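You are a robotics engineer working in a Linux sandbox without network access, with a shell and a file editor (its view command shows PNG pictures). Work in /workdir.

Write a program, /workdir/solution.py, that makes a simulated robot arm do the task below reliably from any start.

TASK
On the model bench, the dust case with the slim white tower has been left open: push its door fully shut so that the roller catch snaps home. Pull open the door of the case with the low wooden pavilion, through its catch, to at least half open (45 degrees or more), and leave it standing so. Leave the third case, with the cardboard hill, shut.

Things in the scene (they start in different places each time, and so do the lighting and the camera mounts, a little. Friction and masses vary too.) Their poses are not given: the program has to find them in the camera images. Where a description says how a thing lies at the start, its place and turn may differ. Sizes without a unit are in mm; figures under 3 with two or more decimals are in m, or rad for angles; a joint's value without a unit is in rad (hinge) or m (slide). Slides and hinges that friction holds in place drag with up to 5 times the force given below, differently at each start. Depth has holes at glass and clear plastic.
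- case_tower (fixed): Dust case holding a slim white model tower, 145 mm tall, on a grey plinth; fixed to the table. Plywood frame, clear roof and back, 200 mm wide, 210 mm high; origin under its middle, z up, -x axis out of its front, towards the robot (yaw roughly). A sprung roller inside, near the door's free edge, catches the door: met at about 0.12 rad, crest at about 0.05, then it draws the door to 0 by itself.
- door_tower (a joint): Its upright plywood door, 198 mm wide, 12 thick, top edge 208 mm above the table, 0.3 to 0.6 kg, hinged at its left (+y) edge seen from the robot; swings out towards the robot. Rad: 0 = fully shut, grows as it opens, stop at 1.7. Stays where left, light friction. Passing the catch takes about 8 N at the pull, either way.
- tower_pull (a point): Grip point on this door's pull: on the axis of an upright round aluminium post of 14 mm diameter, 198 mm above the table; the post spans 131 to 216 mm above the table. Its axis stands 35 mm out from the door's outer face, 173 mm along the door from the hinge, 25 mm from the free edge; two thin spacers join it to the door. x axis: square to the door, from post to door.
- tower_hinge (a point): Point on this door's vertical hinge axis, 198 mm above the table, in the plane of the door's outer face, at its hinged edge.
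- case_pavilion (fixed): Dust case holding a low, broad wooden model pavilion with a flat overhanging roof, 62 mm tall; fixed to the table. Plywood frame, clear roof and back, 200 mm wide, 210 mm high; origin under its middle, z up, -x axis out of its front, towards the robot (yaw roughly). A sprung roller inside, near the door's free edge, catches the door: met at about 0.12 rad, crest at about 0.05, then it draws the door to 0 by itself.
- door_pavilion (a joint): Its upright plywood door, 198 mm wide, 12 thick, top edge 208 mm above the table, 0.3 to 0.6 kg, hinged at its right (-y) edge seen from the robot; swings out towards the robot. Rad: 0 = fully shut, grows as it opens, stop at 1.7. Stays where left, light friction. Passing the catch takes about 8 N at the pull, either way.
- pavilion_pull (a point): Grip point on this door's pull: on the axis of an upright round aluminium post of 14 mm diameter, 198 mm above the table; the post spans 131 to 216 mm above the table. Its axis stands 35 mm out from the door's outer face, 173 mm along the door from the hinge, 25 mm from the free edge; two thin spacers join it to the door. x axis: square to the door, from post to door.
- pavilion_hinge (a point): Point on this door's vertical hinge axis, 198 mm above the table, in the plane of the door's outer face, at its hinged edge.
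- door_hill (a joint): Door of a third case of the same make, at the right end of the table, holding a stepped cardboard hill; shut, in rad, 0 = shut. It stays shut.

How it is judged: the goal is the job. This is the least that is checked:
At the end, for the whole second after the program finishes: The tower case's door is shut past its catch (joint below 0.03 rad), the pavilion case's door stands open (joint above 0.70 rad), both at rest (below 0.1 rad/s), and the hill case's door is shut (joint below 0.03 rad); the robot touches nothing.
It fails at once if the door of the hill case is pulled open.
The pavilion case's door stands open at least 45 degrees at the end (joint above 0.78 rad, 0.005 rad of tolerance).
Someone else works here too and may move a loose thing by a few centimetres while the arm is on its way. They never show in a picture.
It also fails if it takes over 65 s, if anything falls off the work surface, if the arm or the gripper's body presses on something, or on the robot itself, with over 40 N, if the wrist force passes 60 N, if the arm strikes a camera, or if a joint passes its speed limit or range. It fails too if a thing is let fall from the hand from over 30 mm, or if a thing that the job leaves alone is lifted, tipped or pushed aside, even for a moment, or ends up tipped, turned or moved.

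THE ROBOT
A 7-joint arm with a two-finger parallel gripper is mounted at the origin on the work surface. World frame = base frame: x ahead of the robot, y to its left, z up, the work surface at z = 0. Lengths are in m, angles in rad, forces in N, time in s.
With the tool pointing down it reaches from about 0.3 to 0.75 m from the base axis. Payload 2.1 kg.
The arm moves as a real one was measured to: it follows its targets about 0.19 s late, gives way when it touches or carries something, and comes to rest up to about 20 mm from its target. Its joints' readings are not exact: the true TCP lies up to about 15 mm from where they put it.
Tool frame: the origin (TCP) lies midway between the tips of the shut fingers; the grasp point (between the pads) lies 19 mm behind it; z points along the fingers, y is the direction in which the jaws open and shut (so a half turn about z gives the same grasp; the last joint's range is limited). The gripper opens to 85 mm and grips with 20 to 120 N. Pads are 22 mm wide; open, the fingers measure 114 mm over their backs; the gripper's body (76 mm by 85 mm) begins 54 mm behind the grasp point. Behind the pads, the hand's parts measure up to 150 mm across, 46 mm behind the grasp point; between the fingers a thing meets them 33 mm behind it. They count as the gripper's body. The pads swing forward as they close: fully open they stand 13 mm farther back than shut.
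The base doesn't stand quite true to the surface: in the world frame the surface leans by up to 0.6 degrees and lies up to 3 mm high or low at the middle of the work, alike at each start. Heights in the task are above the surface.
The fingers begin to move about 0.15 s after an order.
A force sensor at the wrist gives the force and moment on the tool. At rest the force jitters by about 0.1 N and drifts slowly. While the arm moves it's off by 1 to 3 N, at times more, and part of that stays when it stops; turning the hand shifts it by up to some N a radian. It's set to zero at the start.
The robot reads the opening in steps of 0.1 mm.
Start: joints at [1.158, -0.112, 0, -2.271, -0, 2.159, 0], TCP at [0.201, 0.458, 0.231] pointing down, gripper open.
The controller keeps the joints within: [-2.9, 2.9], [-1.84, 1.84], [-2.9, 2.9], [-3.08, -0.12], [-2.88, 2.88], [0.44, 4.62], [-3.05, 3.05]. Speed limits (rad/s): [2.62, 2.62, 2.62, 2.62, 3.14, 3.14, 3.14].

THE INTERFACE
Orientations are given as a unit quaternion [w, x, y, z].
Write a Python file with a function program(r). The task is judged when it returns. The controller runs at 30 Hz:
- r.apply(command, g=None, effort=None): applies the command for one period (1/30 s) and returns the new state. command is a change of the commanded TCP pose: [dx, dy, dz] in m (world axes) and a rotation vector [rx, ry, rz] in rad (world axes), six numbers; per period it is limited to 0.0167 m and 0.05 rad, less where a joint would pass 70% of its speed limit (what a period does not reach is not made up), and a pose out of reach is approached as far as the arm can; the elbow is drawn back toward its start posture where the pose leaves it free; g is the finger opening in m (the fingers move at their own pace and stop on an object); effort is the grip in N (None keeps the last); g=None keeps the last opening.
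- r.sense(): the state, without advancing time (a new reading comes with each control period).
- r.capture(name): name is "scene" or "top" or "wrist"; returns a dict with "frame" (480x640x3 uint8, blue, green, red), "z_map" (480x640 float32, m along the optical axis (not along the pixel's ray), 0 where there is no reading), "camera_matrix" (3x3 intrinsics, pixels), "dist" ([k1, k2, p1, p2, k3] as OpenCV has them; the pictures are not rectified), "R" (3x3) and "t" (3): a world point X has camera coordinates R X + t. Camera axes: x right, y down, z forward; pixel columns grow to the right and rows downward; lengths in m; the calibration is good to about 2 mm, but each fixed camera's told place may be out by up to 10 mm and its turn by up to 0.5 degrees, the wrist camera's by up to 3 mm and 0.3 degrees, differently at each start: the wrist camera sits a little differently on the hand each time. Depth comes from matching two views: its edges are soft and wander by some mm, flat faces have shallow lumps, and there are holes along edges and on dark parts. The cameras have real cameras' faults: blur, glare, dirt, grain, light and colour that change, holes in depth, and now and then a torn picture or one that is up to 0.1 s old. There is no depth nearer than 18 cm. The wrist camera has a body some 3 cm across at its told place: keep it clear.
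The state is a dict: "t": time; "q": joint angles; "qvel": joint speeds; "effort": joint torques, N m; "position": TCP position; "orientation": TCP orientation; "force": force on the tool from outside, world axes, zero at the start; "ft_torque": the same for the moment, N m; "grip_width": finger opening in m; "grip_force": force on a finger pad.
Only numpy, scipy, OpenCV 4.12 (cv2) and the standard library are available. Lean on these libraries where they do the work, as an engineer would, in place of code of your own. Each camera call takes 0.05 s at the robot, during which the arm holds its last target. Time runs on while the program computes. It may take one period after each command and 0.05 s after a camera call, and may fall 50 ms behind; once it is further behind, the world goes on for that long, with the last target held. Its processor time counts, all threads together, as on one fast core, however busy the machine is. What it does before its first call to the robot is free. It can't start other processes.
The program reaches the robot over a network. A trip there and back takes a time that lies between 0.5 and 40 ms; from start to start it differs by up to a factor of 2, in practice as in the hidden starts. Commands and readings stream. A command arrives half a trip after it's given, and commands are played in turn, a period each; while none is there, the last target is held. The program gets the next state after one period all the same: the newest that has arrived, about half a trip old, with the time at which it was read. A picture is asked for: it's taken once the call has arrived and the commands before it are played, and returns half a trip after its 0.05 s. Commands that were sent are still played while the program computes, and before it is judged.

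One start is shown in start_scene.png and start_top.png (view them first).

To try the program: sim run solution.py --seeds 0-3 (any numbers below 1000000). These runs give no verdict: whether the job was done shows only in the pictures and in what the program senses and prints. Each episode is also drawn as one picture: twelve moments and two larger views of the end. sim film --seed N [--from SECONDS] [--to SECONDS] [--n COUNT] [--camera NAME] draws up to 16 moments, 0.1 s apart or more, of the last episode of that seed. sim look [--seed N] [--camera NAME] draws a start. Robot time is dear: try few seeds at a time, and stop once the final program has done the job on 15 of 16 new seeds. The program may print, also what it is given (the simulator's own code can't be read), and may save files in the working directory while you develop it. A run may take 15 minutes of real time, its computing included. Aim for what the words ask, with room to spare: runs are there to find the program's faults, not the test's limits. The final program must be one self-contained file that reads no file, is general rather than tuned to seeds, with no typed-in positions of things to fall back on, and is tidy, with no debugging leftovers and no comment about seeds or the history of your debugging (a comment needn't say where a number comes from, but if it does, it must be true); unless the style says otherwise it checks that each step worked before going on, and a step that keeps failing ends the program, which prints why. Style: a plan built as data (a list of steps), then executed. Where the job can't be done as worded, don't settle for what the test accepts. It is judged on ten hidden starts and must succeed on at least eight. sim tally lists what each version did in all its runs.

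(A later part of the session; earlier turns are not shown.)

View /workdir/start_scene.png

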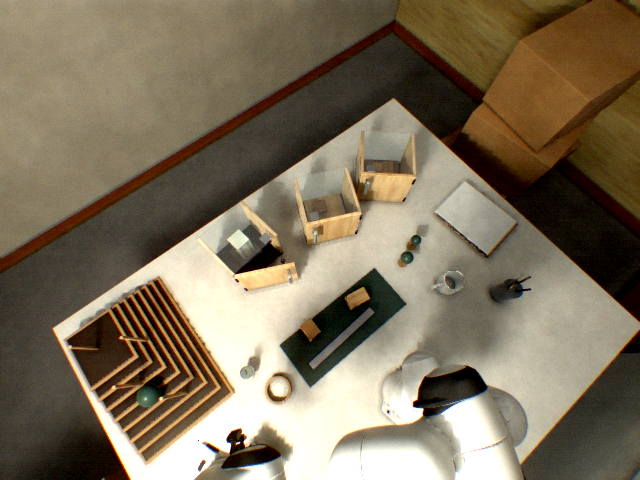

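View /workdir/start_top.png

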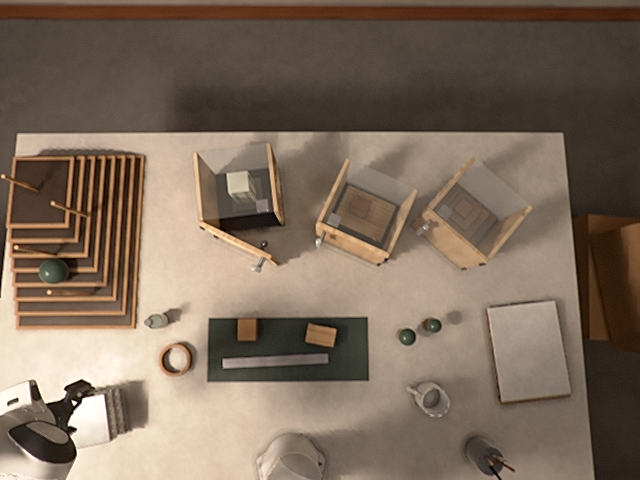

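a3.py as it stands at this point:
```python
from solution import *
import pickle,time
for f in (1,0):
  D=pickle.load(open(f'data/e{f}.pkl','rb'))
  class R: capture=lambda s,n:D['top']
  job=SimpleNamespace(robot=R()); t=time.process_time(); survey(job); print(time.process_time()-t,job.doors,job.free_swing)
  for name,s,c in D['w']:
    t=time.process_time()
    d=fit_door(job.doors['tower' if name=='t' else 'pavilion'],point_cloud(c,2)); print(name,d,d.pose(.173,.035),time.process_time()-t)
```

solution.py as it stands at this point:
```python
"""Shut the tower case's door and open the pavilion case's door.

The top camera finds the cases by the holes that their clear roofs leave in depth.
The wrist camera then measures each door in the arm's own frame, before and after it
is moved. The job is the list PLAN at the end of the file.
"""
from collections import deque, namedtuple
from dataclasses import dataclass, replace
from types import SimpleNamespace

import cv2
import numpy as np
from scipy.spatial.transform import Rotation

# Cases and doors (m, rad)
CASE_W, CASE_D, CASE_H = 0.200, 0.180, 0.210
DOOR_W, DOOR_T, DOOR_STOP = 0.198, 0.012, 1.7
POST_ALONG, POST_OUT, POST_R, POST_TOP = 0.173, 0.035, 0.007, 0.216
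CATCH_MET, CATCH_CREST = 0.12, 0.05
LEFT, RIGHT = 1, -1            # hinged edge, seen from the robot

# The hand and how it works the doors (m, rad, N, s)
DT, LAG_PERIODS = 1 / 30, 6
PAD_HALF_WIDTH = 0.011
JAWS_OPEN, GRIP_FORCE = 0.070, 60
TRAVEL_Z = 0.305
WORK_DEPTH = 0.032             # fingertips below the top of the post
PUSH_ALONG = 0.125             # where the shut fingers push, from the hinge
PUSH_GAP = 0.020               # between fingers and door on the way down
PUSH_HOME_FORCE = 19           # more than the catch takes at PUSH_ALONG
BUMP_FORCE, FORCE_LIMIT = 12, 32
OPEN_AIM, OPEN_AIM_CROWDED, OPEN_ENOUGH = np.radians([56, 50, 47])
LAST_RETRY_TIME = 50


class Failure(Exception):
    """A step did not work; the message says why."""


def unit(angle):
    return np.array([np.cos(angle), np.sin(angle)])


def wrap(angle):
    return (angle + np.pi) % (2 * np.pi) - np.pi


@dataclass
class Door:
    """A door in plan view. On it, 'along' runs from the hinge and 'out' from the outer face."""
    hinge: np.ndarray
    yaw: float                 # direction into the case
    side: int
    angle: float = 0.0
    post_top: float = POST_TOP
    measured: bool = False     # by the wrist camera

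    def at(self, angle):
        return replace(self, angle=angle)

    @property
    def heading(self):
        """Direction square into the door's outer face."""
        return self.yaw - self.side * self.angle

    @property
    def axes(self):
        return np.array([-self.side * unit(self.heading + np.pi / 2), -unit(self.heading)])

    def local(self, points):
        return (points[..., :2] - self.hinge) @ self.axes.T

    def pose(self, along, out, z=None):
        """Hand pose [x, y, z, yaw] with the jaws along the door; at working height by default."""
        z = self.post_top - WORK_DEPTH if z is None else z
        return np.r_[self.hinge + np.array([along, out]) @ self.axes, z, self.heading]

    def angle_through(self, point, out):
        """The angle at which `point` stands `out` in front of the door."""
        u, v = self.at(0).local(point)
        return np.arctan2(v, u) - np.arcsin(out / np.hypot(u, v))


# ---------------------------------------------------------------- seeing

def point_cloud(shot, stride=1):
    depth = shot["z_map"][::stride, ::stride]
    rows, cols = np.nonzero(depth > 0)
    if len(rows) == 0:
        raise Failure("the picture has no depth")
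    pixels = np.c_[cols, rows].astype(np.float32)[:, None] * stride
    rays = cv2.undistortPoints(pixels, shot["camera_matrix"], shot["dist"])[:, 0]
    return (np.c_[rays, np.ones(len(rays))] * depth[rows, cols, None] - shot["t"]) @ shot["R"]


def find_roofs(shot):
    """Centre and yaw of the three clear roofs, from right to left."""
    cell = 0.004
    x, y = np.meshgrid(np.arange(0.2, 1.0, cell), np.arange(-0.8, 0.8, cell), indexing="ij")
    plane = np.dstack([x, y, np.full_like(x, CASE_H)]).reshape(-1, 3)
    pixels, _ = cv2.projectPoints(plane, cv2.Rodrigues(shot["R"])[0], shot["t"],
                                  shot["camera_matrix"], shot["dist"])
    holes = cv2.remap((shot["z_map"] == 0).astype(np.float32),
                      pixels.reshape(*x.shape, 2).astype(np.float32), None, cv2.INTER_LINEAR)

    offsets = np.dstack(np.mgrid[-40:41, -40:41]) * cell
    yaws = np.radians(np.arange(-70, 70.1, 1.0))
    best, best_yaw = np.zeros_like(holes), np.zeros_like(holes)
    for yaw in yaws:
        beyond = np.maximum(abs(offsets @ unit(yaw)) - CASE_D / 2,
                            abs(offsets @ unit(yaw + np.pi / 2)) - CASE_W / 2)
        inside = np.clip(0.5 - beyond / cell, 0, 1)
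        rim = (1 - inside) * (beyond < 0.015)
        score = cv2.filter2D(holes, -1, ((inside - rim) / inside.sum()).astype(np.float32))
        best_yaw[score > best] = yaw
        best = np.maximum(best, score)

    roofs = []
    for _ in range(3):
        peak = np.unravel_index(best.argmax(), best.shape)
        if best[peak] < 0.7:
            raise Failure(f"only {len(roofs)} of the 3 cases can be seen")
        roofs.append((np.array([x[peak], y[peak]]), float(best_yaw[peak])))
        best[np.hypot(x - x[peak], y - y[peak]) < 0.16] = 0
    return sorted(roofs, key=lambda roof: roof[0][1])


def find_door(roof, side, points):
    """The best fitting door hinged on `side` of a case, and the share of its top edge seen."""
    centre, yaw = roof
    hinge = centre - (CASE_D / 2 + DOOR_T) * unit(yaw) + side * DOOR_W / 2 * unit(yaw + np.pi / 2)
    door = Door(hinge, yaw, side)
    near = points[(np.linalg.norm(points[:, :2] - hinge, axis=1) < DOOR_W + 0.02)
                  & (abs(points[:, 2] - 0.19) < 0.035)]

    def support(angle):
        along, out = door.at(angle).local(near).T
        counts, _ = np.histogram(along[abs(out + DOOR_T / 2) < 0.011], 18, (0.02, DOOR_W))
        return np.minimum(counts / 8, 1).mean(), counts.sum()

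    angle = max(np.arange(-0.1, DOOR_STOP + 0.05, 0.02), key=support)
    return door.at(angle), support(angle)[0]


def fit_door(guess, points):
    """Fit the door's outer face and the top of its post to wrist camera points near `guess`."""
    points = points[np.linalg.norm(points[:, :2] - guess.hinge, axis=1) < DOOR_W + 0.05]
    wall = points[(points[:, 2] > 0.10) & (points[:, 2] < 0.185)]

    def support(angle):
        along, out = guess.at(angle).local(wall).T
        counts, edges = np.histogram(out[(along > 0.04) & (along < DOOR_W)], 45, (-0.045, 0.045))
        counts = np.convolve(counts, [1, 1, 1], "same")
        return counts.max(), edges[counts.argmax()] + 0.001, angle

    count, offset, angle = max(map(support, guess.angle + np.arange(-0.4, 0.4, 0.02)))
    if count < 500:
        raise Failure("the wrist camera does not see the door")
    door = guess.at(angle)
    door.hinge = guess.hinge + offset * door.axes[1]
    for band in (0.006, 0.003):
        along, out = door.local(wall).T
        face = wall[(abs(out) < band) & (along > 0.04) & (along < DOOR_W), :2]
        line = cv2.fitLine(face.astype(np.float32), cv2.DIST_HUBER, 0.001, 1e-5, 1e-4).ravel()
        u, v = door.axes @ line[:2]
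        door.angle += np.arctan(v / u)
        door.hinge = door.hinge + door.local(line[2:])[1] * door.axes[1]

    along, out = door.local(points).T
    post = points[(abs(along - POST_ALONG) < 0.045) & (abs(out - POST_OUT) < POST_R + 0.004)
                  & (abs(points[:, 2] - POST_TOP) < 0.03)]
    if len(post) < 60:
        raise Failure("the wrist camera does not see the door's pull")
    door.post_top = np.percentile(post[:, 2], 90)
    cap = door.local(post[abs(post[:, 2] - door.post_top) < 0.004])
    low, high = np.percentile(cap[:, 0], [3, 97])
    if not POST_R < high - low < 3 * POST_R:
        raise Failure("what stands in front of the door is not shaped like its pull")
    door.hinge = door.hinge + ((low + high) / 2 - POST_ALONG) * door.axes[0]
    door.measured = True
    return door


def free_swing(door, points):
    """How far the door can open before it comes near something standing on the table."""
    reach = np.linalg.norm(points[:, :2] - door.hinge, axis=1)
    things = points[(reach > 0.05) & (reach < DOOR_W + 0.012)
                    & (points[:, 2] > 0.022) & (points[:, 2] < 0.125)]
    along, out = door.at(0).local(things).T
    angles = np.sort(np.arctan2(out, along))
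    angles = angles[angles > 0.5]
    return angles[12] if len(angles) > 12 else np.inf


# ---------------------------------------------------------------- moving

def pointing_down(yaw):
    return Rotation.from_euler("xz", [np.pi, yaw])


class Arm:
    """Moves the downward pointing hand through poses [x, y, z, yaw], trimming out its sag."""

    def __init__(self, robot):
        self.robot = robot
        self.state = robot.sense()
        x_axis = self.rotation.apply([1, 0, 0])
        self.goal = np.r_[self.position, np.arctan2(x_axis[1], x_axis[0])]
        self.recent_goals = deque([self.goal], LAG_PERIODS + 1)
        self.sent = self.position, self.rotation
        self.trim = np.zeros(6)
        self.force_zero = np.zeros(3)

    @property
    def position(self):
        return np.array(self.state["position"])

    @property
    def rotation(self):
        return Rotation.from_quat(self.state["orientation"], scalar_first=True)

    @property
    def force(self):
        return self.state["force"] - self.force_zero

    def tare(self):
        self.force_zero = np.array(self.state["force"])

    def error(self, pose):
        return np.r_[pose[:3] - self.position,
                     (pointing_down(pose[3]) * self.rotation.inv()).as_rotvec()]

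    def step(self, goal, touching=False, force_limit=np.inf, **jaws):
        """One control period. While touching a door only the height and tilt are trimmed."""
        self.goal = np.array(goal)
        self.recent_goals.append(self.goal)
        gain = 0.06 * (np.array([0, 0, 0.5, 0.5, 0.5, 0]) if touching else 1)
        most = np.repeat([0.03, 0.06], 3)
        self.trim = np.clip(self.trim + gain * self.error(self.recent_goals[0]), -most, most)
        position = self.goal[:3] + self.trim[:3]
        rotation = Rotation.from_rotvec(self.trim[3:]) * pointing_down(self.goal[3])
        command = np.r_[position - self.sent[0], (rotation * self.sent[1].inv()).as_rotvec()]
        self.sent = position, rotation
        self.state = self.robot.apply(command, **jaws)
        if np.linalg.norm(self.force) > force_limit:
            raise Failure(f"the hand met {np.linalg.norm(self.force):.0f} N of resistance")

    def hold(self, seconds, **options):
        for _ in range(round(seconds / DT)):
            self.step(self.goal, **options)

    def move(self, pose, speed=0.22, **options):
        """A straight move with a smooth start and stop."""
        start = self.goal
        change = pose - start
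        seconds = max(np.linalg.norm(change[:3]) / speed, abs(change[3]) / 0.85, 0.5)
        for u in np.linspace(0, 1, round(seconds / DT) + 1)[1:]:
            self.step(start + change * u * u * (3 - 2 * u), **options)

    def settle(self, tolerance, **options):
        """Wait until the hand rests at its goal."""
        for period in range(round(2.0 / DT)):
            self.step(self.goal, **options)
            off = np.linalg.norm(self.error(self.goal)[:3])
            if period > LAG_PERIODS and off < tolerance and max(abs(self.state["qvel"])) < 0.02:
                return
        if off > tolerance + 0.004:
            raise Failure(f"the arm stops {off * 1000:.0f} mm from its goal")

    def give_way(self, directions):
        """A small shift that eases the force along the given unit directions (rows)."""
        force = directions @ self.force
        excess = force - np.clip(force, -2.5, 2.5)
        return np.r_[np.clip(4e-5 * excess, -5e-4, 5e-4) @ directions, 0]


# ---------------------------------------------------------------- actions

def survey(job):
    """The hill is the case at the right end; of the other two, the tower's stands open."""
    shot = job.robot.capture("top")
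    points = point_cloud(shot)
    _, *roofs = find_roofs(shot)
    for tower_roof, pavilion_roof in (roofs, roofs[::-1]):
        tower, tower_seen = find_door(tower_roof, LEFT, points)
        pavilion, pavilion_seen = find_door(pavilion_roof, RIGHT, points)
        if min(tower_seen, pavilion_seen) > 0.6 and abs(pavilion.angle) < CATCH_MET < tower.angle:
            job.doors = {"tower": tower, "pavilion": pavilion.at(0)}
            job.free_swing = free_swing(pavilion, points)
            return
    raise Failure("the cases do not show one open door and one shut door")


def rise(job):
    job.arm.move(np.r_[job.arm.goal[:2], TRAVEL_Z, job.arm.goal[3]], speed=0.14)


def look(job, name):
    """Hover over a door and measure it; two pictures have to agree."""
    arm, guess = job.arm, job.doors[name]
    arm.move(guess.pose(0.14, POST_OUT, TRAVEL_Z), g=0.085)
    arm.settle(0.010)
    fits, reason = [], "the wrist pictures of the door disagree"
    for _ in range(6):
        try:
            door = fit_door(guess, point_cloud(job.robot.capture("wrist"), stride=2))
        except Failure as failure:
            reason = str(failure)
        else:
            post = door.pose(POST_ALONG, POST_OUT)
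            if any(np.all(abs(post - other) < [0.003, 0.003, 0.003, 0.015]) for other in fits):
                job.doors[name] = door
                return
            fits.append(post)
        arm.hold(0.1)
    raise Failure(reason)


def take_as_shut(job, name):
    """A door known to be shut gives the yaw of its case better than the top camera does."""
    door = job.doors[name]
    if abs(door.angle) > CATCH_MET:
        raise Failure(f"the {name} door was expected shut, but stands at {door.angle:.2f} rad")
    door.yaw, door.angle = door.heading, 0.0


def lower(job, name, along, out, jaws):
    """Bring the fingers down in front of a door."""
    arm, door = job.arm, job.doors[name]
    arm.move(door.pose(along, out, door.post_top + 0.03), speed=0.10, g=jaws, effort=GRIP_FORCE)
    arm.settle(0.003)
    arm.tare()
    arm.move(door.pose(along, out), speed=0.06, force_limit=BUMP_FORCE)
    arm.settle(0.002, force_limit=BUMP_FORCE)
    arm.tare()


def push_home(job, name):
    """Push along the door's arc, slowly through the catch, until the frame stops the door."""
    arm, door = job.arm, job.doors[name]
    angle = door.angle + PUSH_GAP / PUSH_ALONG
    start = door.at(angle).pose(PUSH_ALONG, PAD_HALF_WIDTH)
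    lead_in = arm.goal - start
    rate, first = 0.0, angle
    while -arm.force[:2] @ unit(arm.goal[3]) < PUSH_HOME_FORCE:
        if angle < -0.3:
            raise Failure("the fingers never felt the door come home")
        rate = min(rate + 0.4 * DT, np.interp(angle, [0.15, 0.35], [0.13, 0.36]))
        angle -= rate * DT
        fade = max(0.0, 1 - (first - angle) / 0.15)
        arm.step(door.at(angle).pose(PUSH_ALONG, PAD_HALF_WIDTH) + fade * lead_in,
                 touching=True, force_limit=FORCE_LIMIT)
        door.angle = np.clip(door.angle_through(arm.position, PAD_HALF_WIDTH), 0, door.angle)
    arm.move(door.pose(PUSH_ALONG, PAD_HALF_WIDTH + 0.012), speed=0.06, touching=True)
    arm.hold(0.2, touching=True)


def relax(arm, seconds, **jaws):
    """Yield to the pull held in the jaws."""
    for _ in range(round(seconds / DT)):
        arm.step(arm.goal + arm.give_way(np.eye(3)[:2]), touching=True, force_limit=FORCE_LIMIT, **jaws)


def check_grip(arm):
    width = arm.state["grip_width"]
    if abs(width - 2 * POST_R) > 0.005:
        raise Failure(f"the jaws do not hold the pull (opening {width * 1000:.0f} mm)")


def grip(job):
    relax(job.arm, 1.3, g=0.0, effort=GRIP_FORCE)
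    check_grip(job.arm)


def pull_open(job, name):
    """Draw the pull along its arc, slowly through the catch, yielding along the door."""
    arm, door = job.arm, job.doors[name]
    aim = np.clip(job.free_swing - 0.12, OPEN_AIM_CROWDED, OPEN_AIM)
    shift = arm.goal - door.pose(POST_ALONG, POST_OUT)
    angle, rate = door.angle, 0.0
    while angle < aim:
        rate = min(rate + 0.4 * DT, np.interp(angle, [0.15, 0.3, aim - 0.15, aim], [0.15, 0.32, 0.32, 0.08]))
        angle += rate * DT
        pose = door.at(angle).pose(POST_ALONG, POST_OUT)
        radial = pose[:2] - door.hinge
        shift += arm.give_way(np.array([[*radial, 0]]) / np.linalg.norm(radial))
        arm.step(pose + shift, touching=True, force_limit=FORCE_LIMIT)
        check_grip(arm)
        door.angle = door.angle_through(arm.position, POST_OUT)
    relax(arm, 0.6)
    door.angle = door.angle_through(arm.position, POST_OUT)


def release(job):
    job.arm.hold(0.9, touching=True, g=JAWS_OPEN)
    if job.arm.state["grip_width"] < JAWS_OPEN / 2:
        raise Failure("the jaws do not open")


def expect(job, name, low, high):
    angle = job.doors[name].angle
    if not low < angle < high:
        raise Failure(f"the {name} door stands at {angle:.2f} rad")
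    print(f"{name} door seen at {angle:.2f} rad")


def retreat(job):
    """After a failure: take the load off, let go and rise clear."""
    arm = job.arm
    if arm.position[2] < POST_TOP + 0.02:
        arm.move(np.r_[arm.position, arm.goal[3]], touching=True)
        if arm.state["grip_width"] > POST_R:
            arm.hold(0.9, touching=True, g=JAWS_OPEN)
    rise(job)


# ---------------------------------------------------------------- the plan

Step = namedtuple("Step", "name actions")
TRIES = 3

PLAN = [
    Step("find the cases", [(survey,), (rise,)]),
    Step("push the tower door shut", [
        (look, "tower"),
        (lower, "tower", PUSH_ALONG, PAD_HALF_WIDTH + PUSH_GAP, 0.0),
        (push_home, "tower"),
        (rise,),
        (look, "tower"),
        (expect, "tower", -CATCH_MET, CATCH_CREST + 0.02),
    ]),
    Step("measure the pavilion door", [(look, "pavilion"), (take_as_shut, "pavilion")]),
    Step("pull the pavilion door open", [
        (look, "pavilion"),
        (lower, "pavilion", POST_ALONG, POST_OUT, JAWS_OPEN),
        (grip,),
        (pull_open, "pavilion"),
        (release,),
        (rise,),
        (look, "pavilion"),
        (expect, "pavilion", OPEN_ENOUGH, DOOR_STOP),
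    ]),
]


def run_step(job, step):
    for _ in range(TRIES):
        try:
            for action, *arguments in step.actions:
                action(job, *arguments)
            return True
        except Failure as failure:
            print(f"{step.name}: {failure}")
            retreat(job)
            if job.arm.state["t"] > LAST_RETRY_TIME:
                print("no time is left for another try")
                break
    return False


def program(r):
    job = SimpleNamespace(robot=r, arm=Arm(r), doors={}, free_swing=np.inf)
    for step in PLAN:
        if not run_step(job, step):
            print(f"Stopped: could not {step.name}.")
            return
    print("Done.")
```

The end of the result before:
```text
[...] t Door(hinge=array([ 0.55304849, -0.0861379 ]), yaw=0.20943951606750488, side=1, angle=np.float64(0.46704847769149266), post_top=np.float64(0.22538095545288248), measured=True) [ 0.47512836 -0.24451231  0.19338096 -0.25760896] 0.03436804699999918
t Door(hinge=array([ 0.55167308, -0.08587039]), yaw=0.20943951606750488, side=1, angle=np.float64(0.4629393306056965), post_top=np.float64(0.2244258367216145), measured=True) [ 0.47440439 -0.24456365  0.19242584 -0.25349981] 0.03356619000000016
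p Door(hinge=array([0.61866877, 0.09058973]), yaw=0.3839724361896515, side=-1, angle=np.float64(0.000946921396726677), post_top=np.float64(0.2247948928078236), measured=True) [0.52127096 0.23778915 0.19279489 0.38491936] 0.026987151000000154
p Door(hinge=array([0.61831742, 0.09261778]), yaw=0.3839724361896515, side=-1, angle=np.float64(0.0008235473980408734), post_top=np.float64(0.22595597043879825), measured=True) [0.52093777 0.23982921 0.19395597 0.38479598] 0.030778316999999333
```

```bash
cd /workdir; python3 -m cProfile -s tottime a3.py | grep -A12 tottime; sed 's/^import pickle,time/import pickle,time;cv2.setNumThreads(1)/' a3.py > a3b.py; OPENBLAS_NUM_THREADS=1 python3 a3b.py | cut -c1-20;  python3 a3b.py | cut -c1-20
```

```text
   ncalls  tottime  percall  cumtime  percall filename:lineno(function)
      282    8.224    0.029    8.224    0.029 {filter2D}
        2    1.227    0.614    1.227    0.614 {projectPoints}
       10    0.734    0.073    1.183    0.118 solution.py:86(point_cloud)
       28    0.301    0.011    0.321    0.011 _index_tricks_impl.py:344(__getitem__)
        2    0.147    0.074    9.636    4.818 solution.py:96(find_roofs)
       10    0.095    0.009    0.095    0.009 {undistortPoints}
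        2    0.089    0.045    0.089    0.045 {built-in method _pickle.load}
     3634    0.067    0.000    0.067    0.000 {method 'reduce' of 'numpy.ufunc' objects}
      934    0.067    0.000    0.086    0.000 solution.py:70(local)
      363    0.063    0.000    0.063    0.000 {built-in method marshal.loads}
    64/61    0.055    0.001    0.060    0.001 {built-in method _imp.create_dynamic}
      884    0.048    0.000    0.124    0.000 _histograms_impl.py:685(histogram)
4.8926083160000005 {
t Door(hinge=array([
t Door(hinge=array([
p Door(hinge=array([
p Door(hinge=array([
4.584728793 {'tower'
t Door(hinge=array([
t Door(hinge=array([
p Door(hinge=array([
p Door(hinge=array([
4.881448732999999 {'
t Door(hinge=array([
t Door(hinge=array([
p Door(hinge=array([
p Door(hinge=array([
5.3191822239999995 {
t Door(hinge=array([
t Door(hinge=array([
p Door(hinge=array([
p Door(hinge=array([
```

```bash
cd /workdir; cat > p.py <<'E'
s=open('solution.py').read()
a=s.index('def find_roofs'); b=s.index('def find_door(')
s=s[:a]+'''def find_roofs(shot):
    """Centre and yaw of the three clear roofs, from right to left."""
    # Map the depth holes onto the plane of the roofs: rows along x, columns along y.
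    cell, corner = 0.004, np.array([0.0, -1.0])
    cell_to_world = np.array([[0, cell, corner[0]], [cell, 0, corner[1]], [0, 0, CASE_H]])
    cell_to_camera = shot["R"] @ cell_to_world + np.outer(shot["t"], [0, 0, 1])
    maps = cv2.initUndistortRectifyMap(shot["camera_matrix"], shot["dist"], None,
                                       np.linalg.inv(cell_to_camera), (500, 300), cv2.CV_32FC1)
    holes = cv2.remap((shot["z_map"] == 0).astype(np.float32), *maps, cv2.INTER_LINEAR)

    half, play = 40, 8
    offsets = np.dstack(np.mgrid[-half:half + 1, -half:half + 1]) * cell
    templates = {}
    for yaw in np.radians(np.arange(-70, 71)):
        beyond = np.maximum(abs(offsets @ unit(yaw)) - CASE_D / 2,
                            abs(offsets @ unit(yaw + np.pi / 2)) - CASE_W / 2)
        inside = np.clip(0.5 - beyond / cell, 0, 1)
        rim = (1 - inside) * (beyond < 0.015)
        templates[yaw] = ((inside - rim) / inside.sum()).astype(np.float32)

    roofs = []
    blobs = cv2.GaussianBlur(holes, (0, 0), 0.05 / cell)
    for _ in range(6):
        col, row = cv2.minMaxLoc(blobs)[3]
        cv2.circle(blobs, (col, row), round(0.16 / cell), 0, -1)
        patch = cv2.getRectSubPix(holes, (2 * (half + play) + 1,) * 2, (col, row))
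        matches = {yaw: cv2.minMaxLoc(cv2.matchTemplate(patch, template, cv2.TM_CCORR))
                   for yaw, template in templates.items()}
        yaw = max(matches, key=lambda key: matches[key][1])
        _, score, _, (d_col, d_row) = matches[yaw]
        if score > 0.7:
            roofs.append((corner + cell * (np.array([row + d_row, col + d_col]) - play), yaw))
        if len(roofs) == 3:
            return sorted(roofs, key=lambda roof: roof[0][1])
    raise Failure(f"only {len(roofs)} of the 3 cases can be seen")


'''+s[b:]
s=s.replace("    measured: bool = False     # by the wrist camera\n","").replace("    door.measured = True\n","")
open('solution.py','w').write(s)
E
python3 p.py; python3 a3.py | grep tower; cat solution.py dbg.py > t.py; sim run t.py --seeds 0-1
```

```text
3.066046697 {'tower': Door(hinge=array([0.61801135, 0.35191562]), yaw=np.float64(-0.3490658503988659), side=1, angle=np.float64(0.9400000000000003), post_top=0.216), 'pavilion': Door(hinge=array([ 0.60821045, -0.31579576]), yaw=np.float64(-0.10471975511965978), side=-1, angle=0, post_top=0.216)} 1.931967711538963
2.401272144 {'tower': Door(hinge=array([ 0.54364569, -0.06037038]), yaw=np.float64(0.20943951023931956), side=1, angle=np.float64(0.44000000000000017), post_top=0.216), 'pavilion': Door(hinge=array([0.6025133 , 0.11399893]), yaw=np.float64(0.3839724354387525), side=-1, angle=0, post_top=0.216)} 2.4260073987161945
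seed 0: ran (48.63 s, 0.69 s of it while the program computed)
  peaks (forces smoothed over 0.04 s; joint_speed as a share of its limit): {'wrist_N': 22.0, 'joint_speed': 0.33}
  printed:
    0.0 survey F 0.0 err [0. 0. 0.] free 1.93 tower 0.94
    4.6 look F 3.1 err [-4.3  0.4  0.7] hinge [0.6187 0.3409] yaw -0.349 ang 0.964 top 0.2244
    9.3 lower F 3.7 err [-0.5 -1.4  1.3] 
    16.6 push_home F 21.3 err [-6.6 -4.7  9.6] ang 0.140 w 0.0000
    18.9 look F 1.9 err [ 3.9  1.5 -1.2] hinge [0.6191 0.3409] yaw -0.349 ang 0.112 top 0.2253
    push the tower door shut: the tower door stands at 0.11 rad
    20.8 look F 1.6 err [ 2.   0.5 -0.6] hinge [0.6192 0.3409] yaw -0.349 ang 0.113 top 0.2252
    24.9 lower F 2.2 err [-1.  -0.8  1.4] 
    29.9 push_home F 21.9 err [-1.1 -8.9  9.1] ang 0.113 w 0.0000
    32.2 look F 2.0 err [ 3.7  2.  -1.2] hinge [0.6195 0.3407] yaw -0.349 ang 0.116 top 0.2251
    push the tower door shut: the tower door stands at 0.12 rad
    33.7 look F 0.7 err [ 0.1  0.7 -0.3] hinge [0.6194 0.3408] yaw -0.349 ang 0.115 top 0.2253
    39.4 lower F 1.4 err [-1.9 -1.2 -0.2] 
    44.4 push_home F 21.9 err [ 2.1 -6.2  9.6] ang 0.115 w 0.0000
    46.8 look F 1.8 err [ 3.7  1.7 -1.1] hinge [0.6193 0.3411] yaw -0.349 ang 0.113 top 0.2250
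    push the tower door shut: the tower door stands at 0.11 rad
    Stopped: could not push the tower door shut.
    data/r3245_110555.pkl
seed 1: ran (46.78 s, 0.93 s of it while the program computed)
  peaks (forces smoothed over 0.04 s; joint_speed as a share of its limit): {'wrist_N': 21.71, 'joint_speed': 0.23}
  printed:
    0.0 survey F 0.0 err [0. 0. 0.] free 2.43 tower 0.44
    6.9 look F 2.6 err [ 0.7 -0.5 -0.2] hinge [ 0.5524 -0.0867] yaw 0.209 ang 0.467 top 0.2252
    11.9 lower F 2.1 err [-1.6  0.6  0.9] 
    18.4 push_home F 21.2 err [-4.   0.7  6.6] ang 0.094 w 0.0000
    20.2 look F 1.6 err [-0.   0.2 -1.2] hinge [ 0.5518 -0.0869] yaw 0.209 ang 0.102 top 0.2256
    push the tower door shut: the tower door stands at 0.10 rad
    21.7 look F 0.6 err [-0.1  0.8  0.8] hinge [ 0.5519 -0.0871] yaw 0.209 ang 0.103 top 0.2256
    25.8 lower F 2.0 err [-1.3  0.3  1.5] 
    31.0 push_home F 21.5 err [-4.1  2.2  6.7] ang 0.087 w 0.0000
    33.5 look F 1.6 err [ 0.1 -0.  -0.9] hinge [ 0.552  -0.0871] yaw 0.209 ang 0.103 top 0.2258
    push the tower door shut: the tower door stands at 0.10 rad
    35.0 look F 0.9 err [-0.   1.3  1.3] hinge [ 0.5518 -0.0868] yaw 0.209 ang 0.103 top 0.2255
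    39.8 lower F 2.1 err [-2.1  0.8 -0.1] 
    push the tower door shut: the fingers never felt the door come home
    Stopped: could not push the tower door shut.
    data/r3244_84512.pkl
seed 0 drawn, picture: /workdir/pics/film_5_0.png
seed 1 drawn, picture: /workdir/pics/film_5_1.png
2 run
```

```bash
cd /workdir; cat > a4.py <<'E'
from solution import *
import pickle,sys
log,shots=pickle.load(open(sys.argv[1],'rb')); tag=sys.argv[2]; t0,t1=map(float,sys.argv[3:5]); nm='tower' if tag=='push_home' else 'pavilion'
w=[s for s in shots if s[0]=='wrist' ]
doors=[Door(**s[3][nm]) for s in w if s[3][nm]['post_top']!=.216]; d=doors[0]
np.set_printoptions(suppress=True,linewidth=200,precision=1)
o=.011 if nm=='tower' else .035
for i,(tg,s,g,tr,fz) in enumerate(log):
    if t0<s['t']<t1 and i%int(sys.argv[5])==0:
        a=d.angle_through(s['position'],o); dd=d.at(a); F=s['force']-fz
        R=Rotation.from_quat(s['orientation'],scalar_first=True)
        print(f"{s['t']:.2f} {tg} goal {d.angle_through(g,o):.3f} ang {a:.3f} along {dd.local(s['position'])[0]*1e3:.1f} z {s['position'][2]*1e3:.1f} F(al,out,z)",np.r_[dd.axes@F[:2],F[2]],'rot',(pointing_down(g[3]).inv()*R).as_rotvec()*1e3,f"w {s['grip_width']*1e3:.1f}",'M',np.round(R.inv().apply(s['ft_torque'])*10,1))
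E
python3 a4.py data/r3245_110555.pkl push_home 11 16.6 4; sim film --seed 0 --from 13 --to 16.5 --n 6 --camera wrist
```

View /workdir/pics/film_5_0.png

```text
11.05 push_home goal 0.656 ang 0.751 along 114.3 z 191.9 F(al,out,z) [-1.   0.9 -0.8] rot [ 4.  -1.7 71.1] w -0.0 M [ 0.2 -1.8  0.2]
11.18 push_home goal 0.608 ang 0.697 along 114.0 z 192.0 F(al,out,z) [-0.3  1.6 -1.7] rot [ 3.8 -1.6 71.1] w 0.0 M [ 0.7 -1.8  0.1]
11.32 push_home goal 0.560 ang 0.644 along 113.8 z 192.0 F(al,out,z) [-0.4  0.9 -1.1] rot [ 3.8 -1.4 71. ] w 0.0 M [ 1.4 -1.8  0.2]
11.45 push_home goal 0.512 ang 0.592 along 113.8 z 192.1 F(al,out,z) [-1.2  0.8 -1.6] rot [ 4.1 -1.1 70.7] w 0.0 M [ 2.4 -1.9  0. ]
11.58 push_home goal 0.464 ang 0.541 along 114.1 z 192.4 F(al,out,z) [-1.6  1.4 -0.8] rot [ 4.6 -0.8 70.5] w 0.0 M [ 2.7 -1.9  0. ]
11.72 push_home goal 0.416 ang 0.490 along 114.8 z 192.6 F(al,out,z) [-1.5  0.5 -0.1] rot [ 5.1 -0.4 70.4] w 0.0 M [ 2.8 -1.8  0.1]
11.85 push_home goal 0.368 ang 0.441 along 115.9 z 192.7 F(al,out,z) [-1.2  0.8  0. ] rot [ 5.2 -0.1 70.3] w 0.0 M [ 2.7 -1.7  0.1]
11.98 push_home goal 0.321 ang 0.393 along 117.3 z 192.7 F(al,out,z) [-1.6  0.6 -0.2] rot [ 5.2  0.2 69.3] w 0.0 M [ 2.5 -1.7  0. ]
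12.12 push_home goal 0.280 ang 0.348 along 119.1 z 192.8 F(al,out,z) [-1.8  0.6 -0. ] rot [ 5.3  0.6 63.1] w 0.0 M [ 2.6 -1.7  0. ]
12.25 push_home goal 0.245 ang 0.306 along 120.6 z 193.1 F(al,out,z) [-2.2  1.4 -0.4] rot [ 5.9  1.2 55.1] w 0.0 M [ 2.2 -1.7 -0. ]
12.38 push_home goal 0.215 ang 0.271 along 121.8 z 193.8 F(al,out,z) [-1.4  1.2 -0.6] rot [ 7.2  2.2 47.5] w 0.0 M [ 1.6 -1.4  0.1]
12.52 push_home goal 0.189 ang 0.242 along 122.7 z 194.6 F(al,out,z) [-2.1  0.9 -0.9] rot [ 8.7  3.2 40.9] w 0.0 M [ 1.5 -1.3  0.1]
12.65 push_home goal 0.167 ang 0.219 along 123.4 z 195.3 F(al,out,z) [-1.7  0.7 -0.7] rot [10.   4.3 35.1] w 0.0 M [ 1.3 -1.5  0. ]
12.78 push_home goal 0.148 ang 0.197 along 123.4 z 195.4 F(al,out,z) [-1.7  1.  -0.4] rot [10.9  5.1 30. ] w 0.0 M [ 1.1 -1.5  0.1]
12.92 push_home goal 0.131 ang 0.175 along 123.2 z 195.4 F(al,out,z) [-0.6  0.5 -0.2] rot [11.7  6.  27.3] w 0.0 M [ 0.1 -1.4  0. ]
13.05 push_home goal 0.113 ang 0.153 along 123.1 z 195.4 F(al,out,z) [-0.6  0.3  0.4] rot [12.4  6.9 26.8] w -0.0 M [-0.9 -1.3  0.1]
13.18 push_home goal 0.096 ang 0.147 along 123.2 z 195.4 F(al,out,z) [-0.4  2.7  1.7] rot [10.6  5.4 26. ] w -0.0 M [-1.7 -6.7 -0. ]
13.32 push_home goal 0.079 ang 0.146 along 123.5 z 195.4 F(al,out,z) [0.2 3.1 1. ] rot [ 8.2  2.9 25.5] w -0.0 M [-1.8 -7.9  0.2]
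13.45 push_home goal 0.061 ang 0.146 along 123.7 z 195.4 F(al,out,z) [-0.2  4.9  2.1] rot [ 5.6  0.2 25.2] w 0.0 M [ -2.1 -11.    0.2]
13.58 push_home goal 0.044 ang 0.145 along 123.9 z 195.4 F(al,out,z) [0.1 5.2 2. ] rot [ 3.1 -2.7 24.9] w 0.0 M [ -2.2 -13.5   0.3]
13.72 push_home goal 0.027 ang 0.145 along 124.2 z 195.4 F(al,out,z) [0.3 6.1 2.1] rot [ 0.9 -5.5 24.5] w 0.0 M [ -2.3 -15.8   0.4]
13.85 push_home goal 0.009 ang 0.144 along 124.4 z 195.4 F(al,out,z) [0.5 7.3 3.2] rot [-0.8 -8.  24. ] w 0.0 M [ -2.4 -18.8   0.4]
13.98 push_home goal -0.008 ang 0.144 along 124.6 z 195.4 F(al,out,z) [0.7 8.6 3.8] rot [ -2.2 -10.4  23.7] w 0.0 M [ -2.2 -21.6   0.5]
14.12 push_home goal -0.025 ang 0.144 along 124.9 z 195.4 F(al,out,z) [0.9 9.2 3.8] rot [ -3.4 -12.5  23.3] w 0.0 M [ -2.3 -24.2   0.5]
14.25 push_home goal -0.043 ang 0.144 along 125.1 z 195.4 F(al,out,z) [ 1.2 10.1  4.1] rot [ -4.3 -14.5  22.9] w 0.0 M [ -2.1 -26.9   0.6]
14.38 push_home goal -0.060 ang 0.144 along 125.3 z 195.4 F(al,out,z) [ 1.8 10.7  4.4] rot [ -5.  -16.4  22.6] w 0.0 M [ -2.1 -29.3   0.5]
14.52 push_home goal -0.077 ang 0.142 along 125.5 z 195.4 F(al,out,z) [ 1.8 11.8  5.1] rot [ -5.3 -17.8  22.4] w 0.0 M [ -2.2 -31.9   0.6]
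14.65 push_home goal -0.095 ang 0.142 along 125.7 z 195.4 F(al,out,z) [ 2.3 12.7  4.9] rot [ -5.6 -19.5  22.2] w 0.0 M [ -1.8 -34.7   0.6]
14.78 push_home goal -0.112 ang 0.141 along 125.9 z 195.4 F(al,out,z) [ 2.3 13.7  5.6] rot [ -5.8 -20.9  21.9] w 0.0 M [ -1.5 -37.4   0.6]
14.92 push_home goal -0.129 ang 0.141 along 126.1 z 195.4 F(al,out,z) [ 3.  14.3  5.7] rot [ -5.9 -22.3  21.8] w -0.0 M [ -1.2 -40.    0.7]
15.05 push_home goal -0.147 ang 0.141 along 126.3 z 195.4 F(al,out,z) [ 3.5 15.6  6.8] rot [ -5.9 -23.6  21.6] w -0.0 M [ -0.9 -42.7   0.6]
15.18 push_home goal -0.164 ang 0.141 along 126.5 z 195.4 F(al,out,z) [ 3.6 16.7  7. ] rot [ -5.7 -24.8  21.5] w -0.0 M [ -0.7 -45.6   0.7]
15.32 push_home goal -0.181 ang 0.140 along 126.7 z 195.4 F(al,out,z) [ 4.2 17.3  7.3] rot [ -5.6 -25.9  21.4] w -0.0 M [ -0.2 -48.1   0.7]
15.45 push_home goal -0.199 ang 0.140 along 126.9 z 195.5 F(al,out,z) [ 4.2 18.3  7.7] rot [ -5.3 -27.   21.4] w -0.0 M [  0.2 -51.    0.7]
15.58 push_home goal -0.188 ang 0.140 along 127.1 z 195.5 F(al,out,z) [ 5.2 18.8  8.1] rot [ -5.3 -27.9  -3.3] w -0.0 M [  0.7 -53.5   0.6]
15.72 push_home goal -0.132 ang 0.140 along 127.1 z 195.5 F(al,out,z) [ 5.1 18.4  8.2] rot [ -5.8 -27.9 -53.5] w -0.0 M [ -0.5 -53.    0.8]
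15.85 push_home goal -0.046 ang 0.141 along 127.0 z 195.5 F(al,out,z) [ 4.7 16.4  7.4] rot [  -6.9  -27.8 -109.4] w -0.0 M [ -1.6 -46.4   0.7]
15.98 push_home goal 0.052 ang 0.145 along 126.4 z 195.3 F(al,out,z) [ 3.5 11.1  7.3] rot [  -8.   -26.5 -133.2] w 0.0 M [ -5.  -31.6   0.6]
16.12 push_home goal 0.143 ang 0.146 along 125.4 z 195.1 F(al,out,z) [3.5 6.9 7.4] rot [  -9.2  -16.6 -132.4] w 0.0 M [ -8.8 -21.2   0.6]
16.25 push_home goal 0.210 ang 0.149 along 122.6 z 193.0 F(al,out,z) [0.4 0.7 1.7] rot [  -1.9    4.3 -113.7] w 0.0 M [-2.  -3.2  0.3]
16.38 push_home goal 0.235 ang 0.166 along 119.3 z 187.4 F(al,out,z) [-0.5  0.  -0.6] rot [  7.6  19.4 -76.9] w 0.0 M [0.2 0.5 0.2]
16.52 push_home goal 0.235 ang 0.202 along 118.8 z 183.3 F(al,out,z) [-1.5  0.2 -0.4] rot [  7.4  19.9 -44.5] w 0.0 M [0.2 0.2 0.2]
picture: /workdir/pics/part_0_0.png
```

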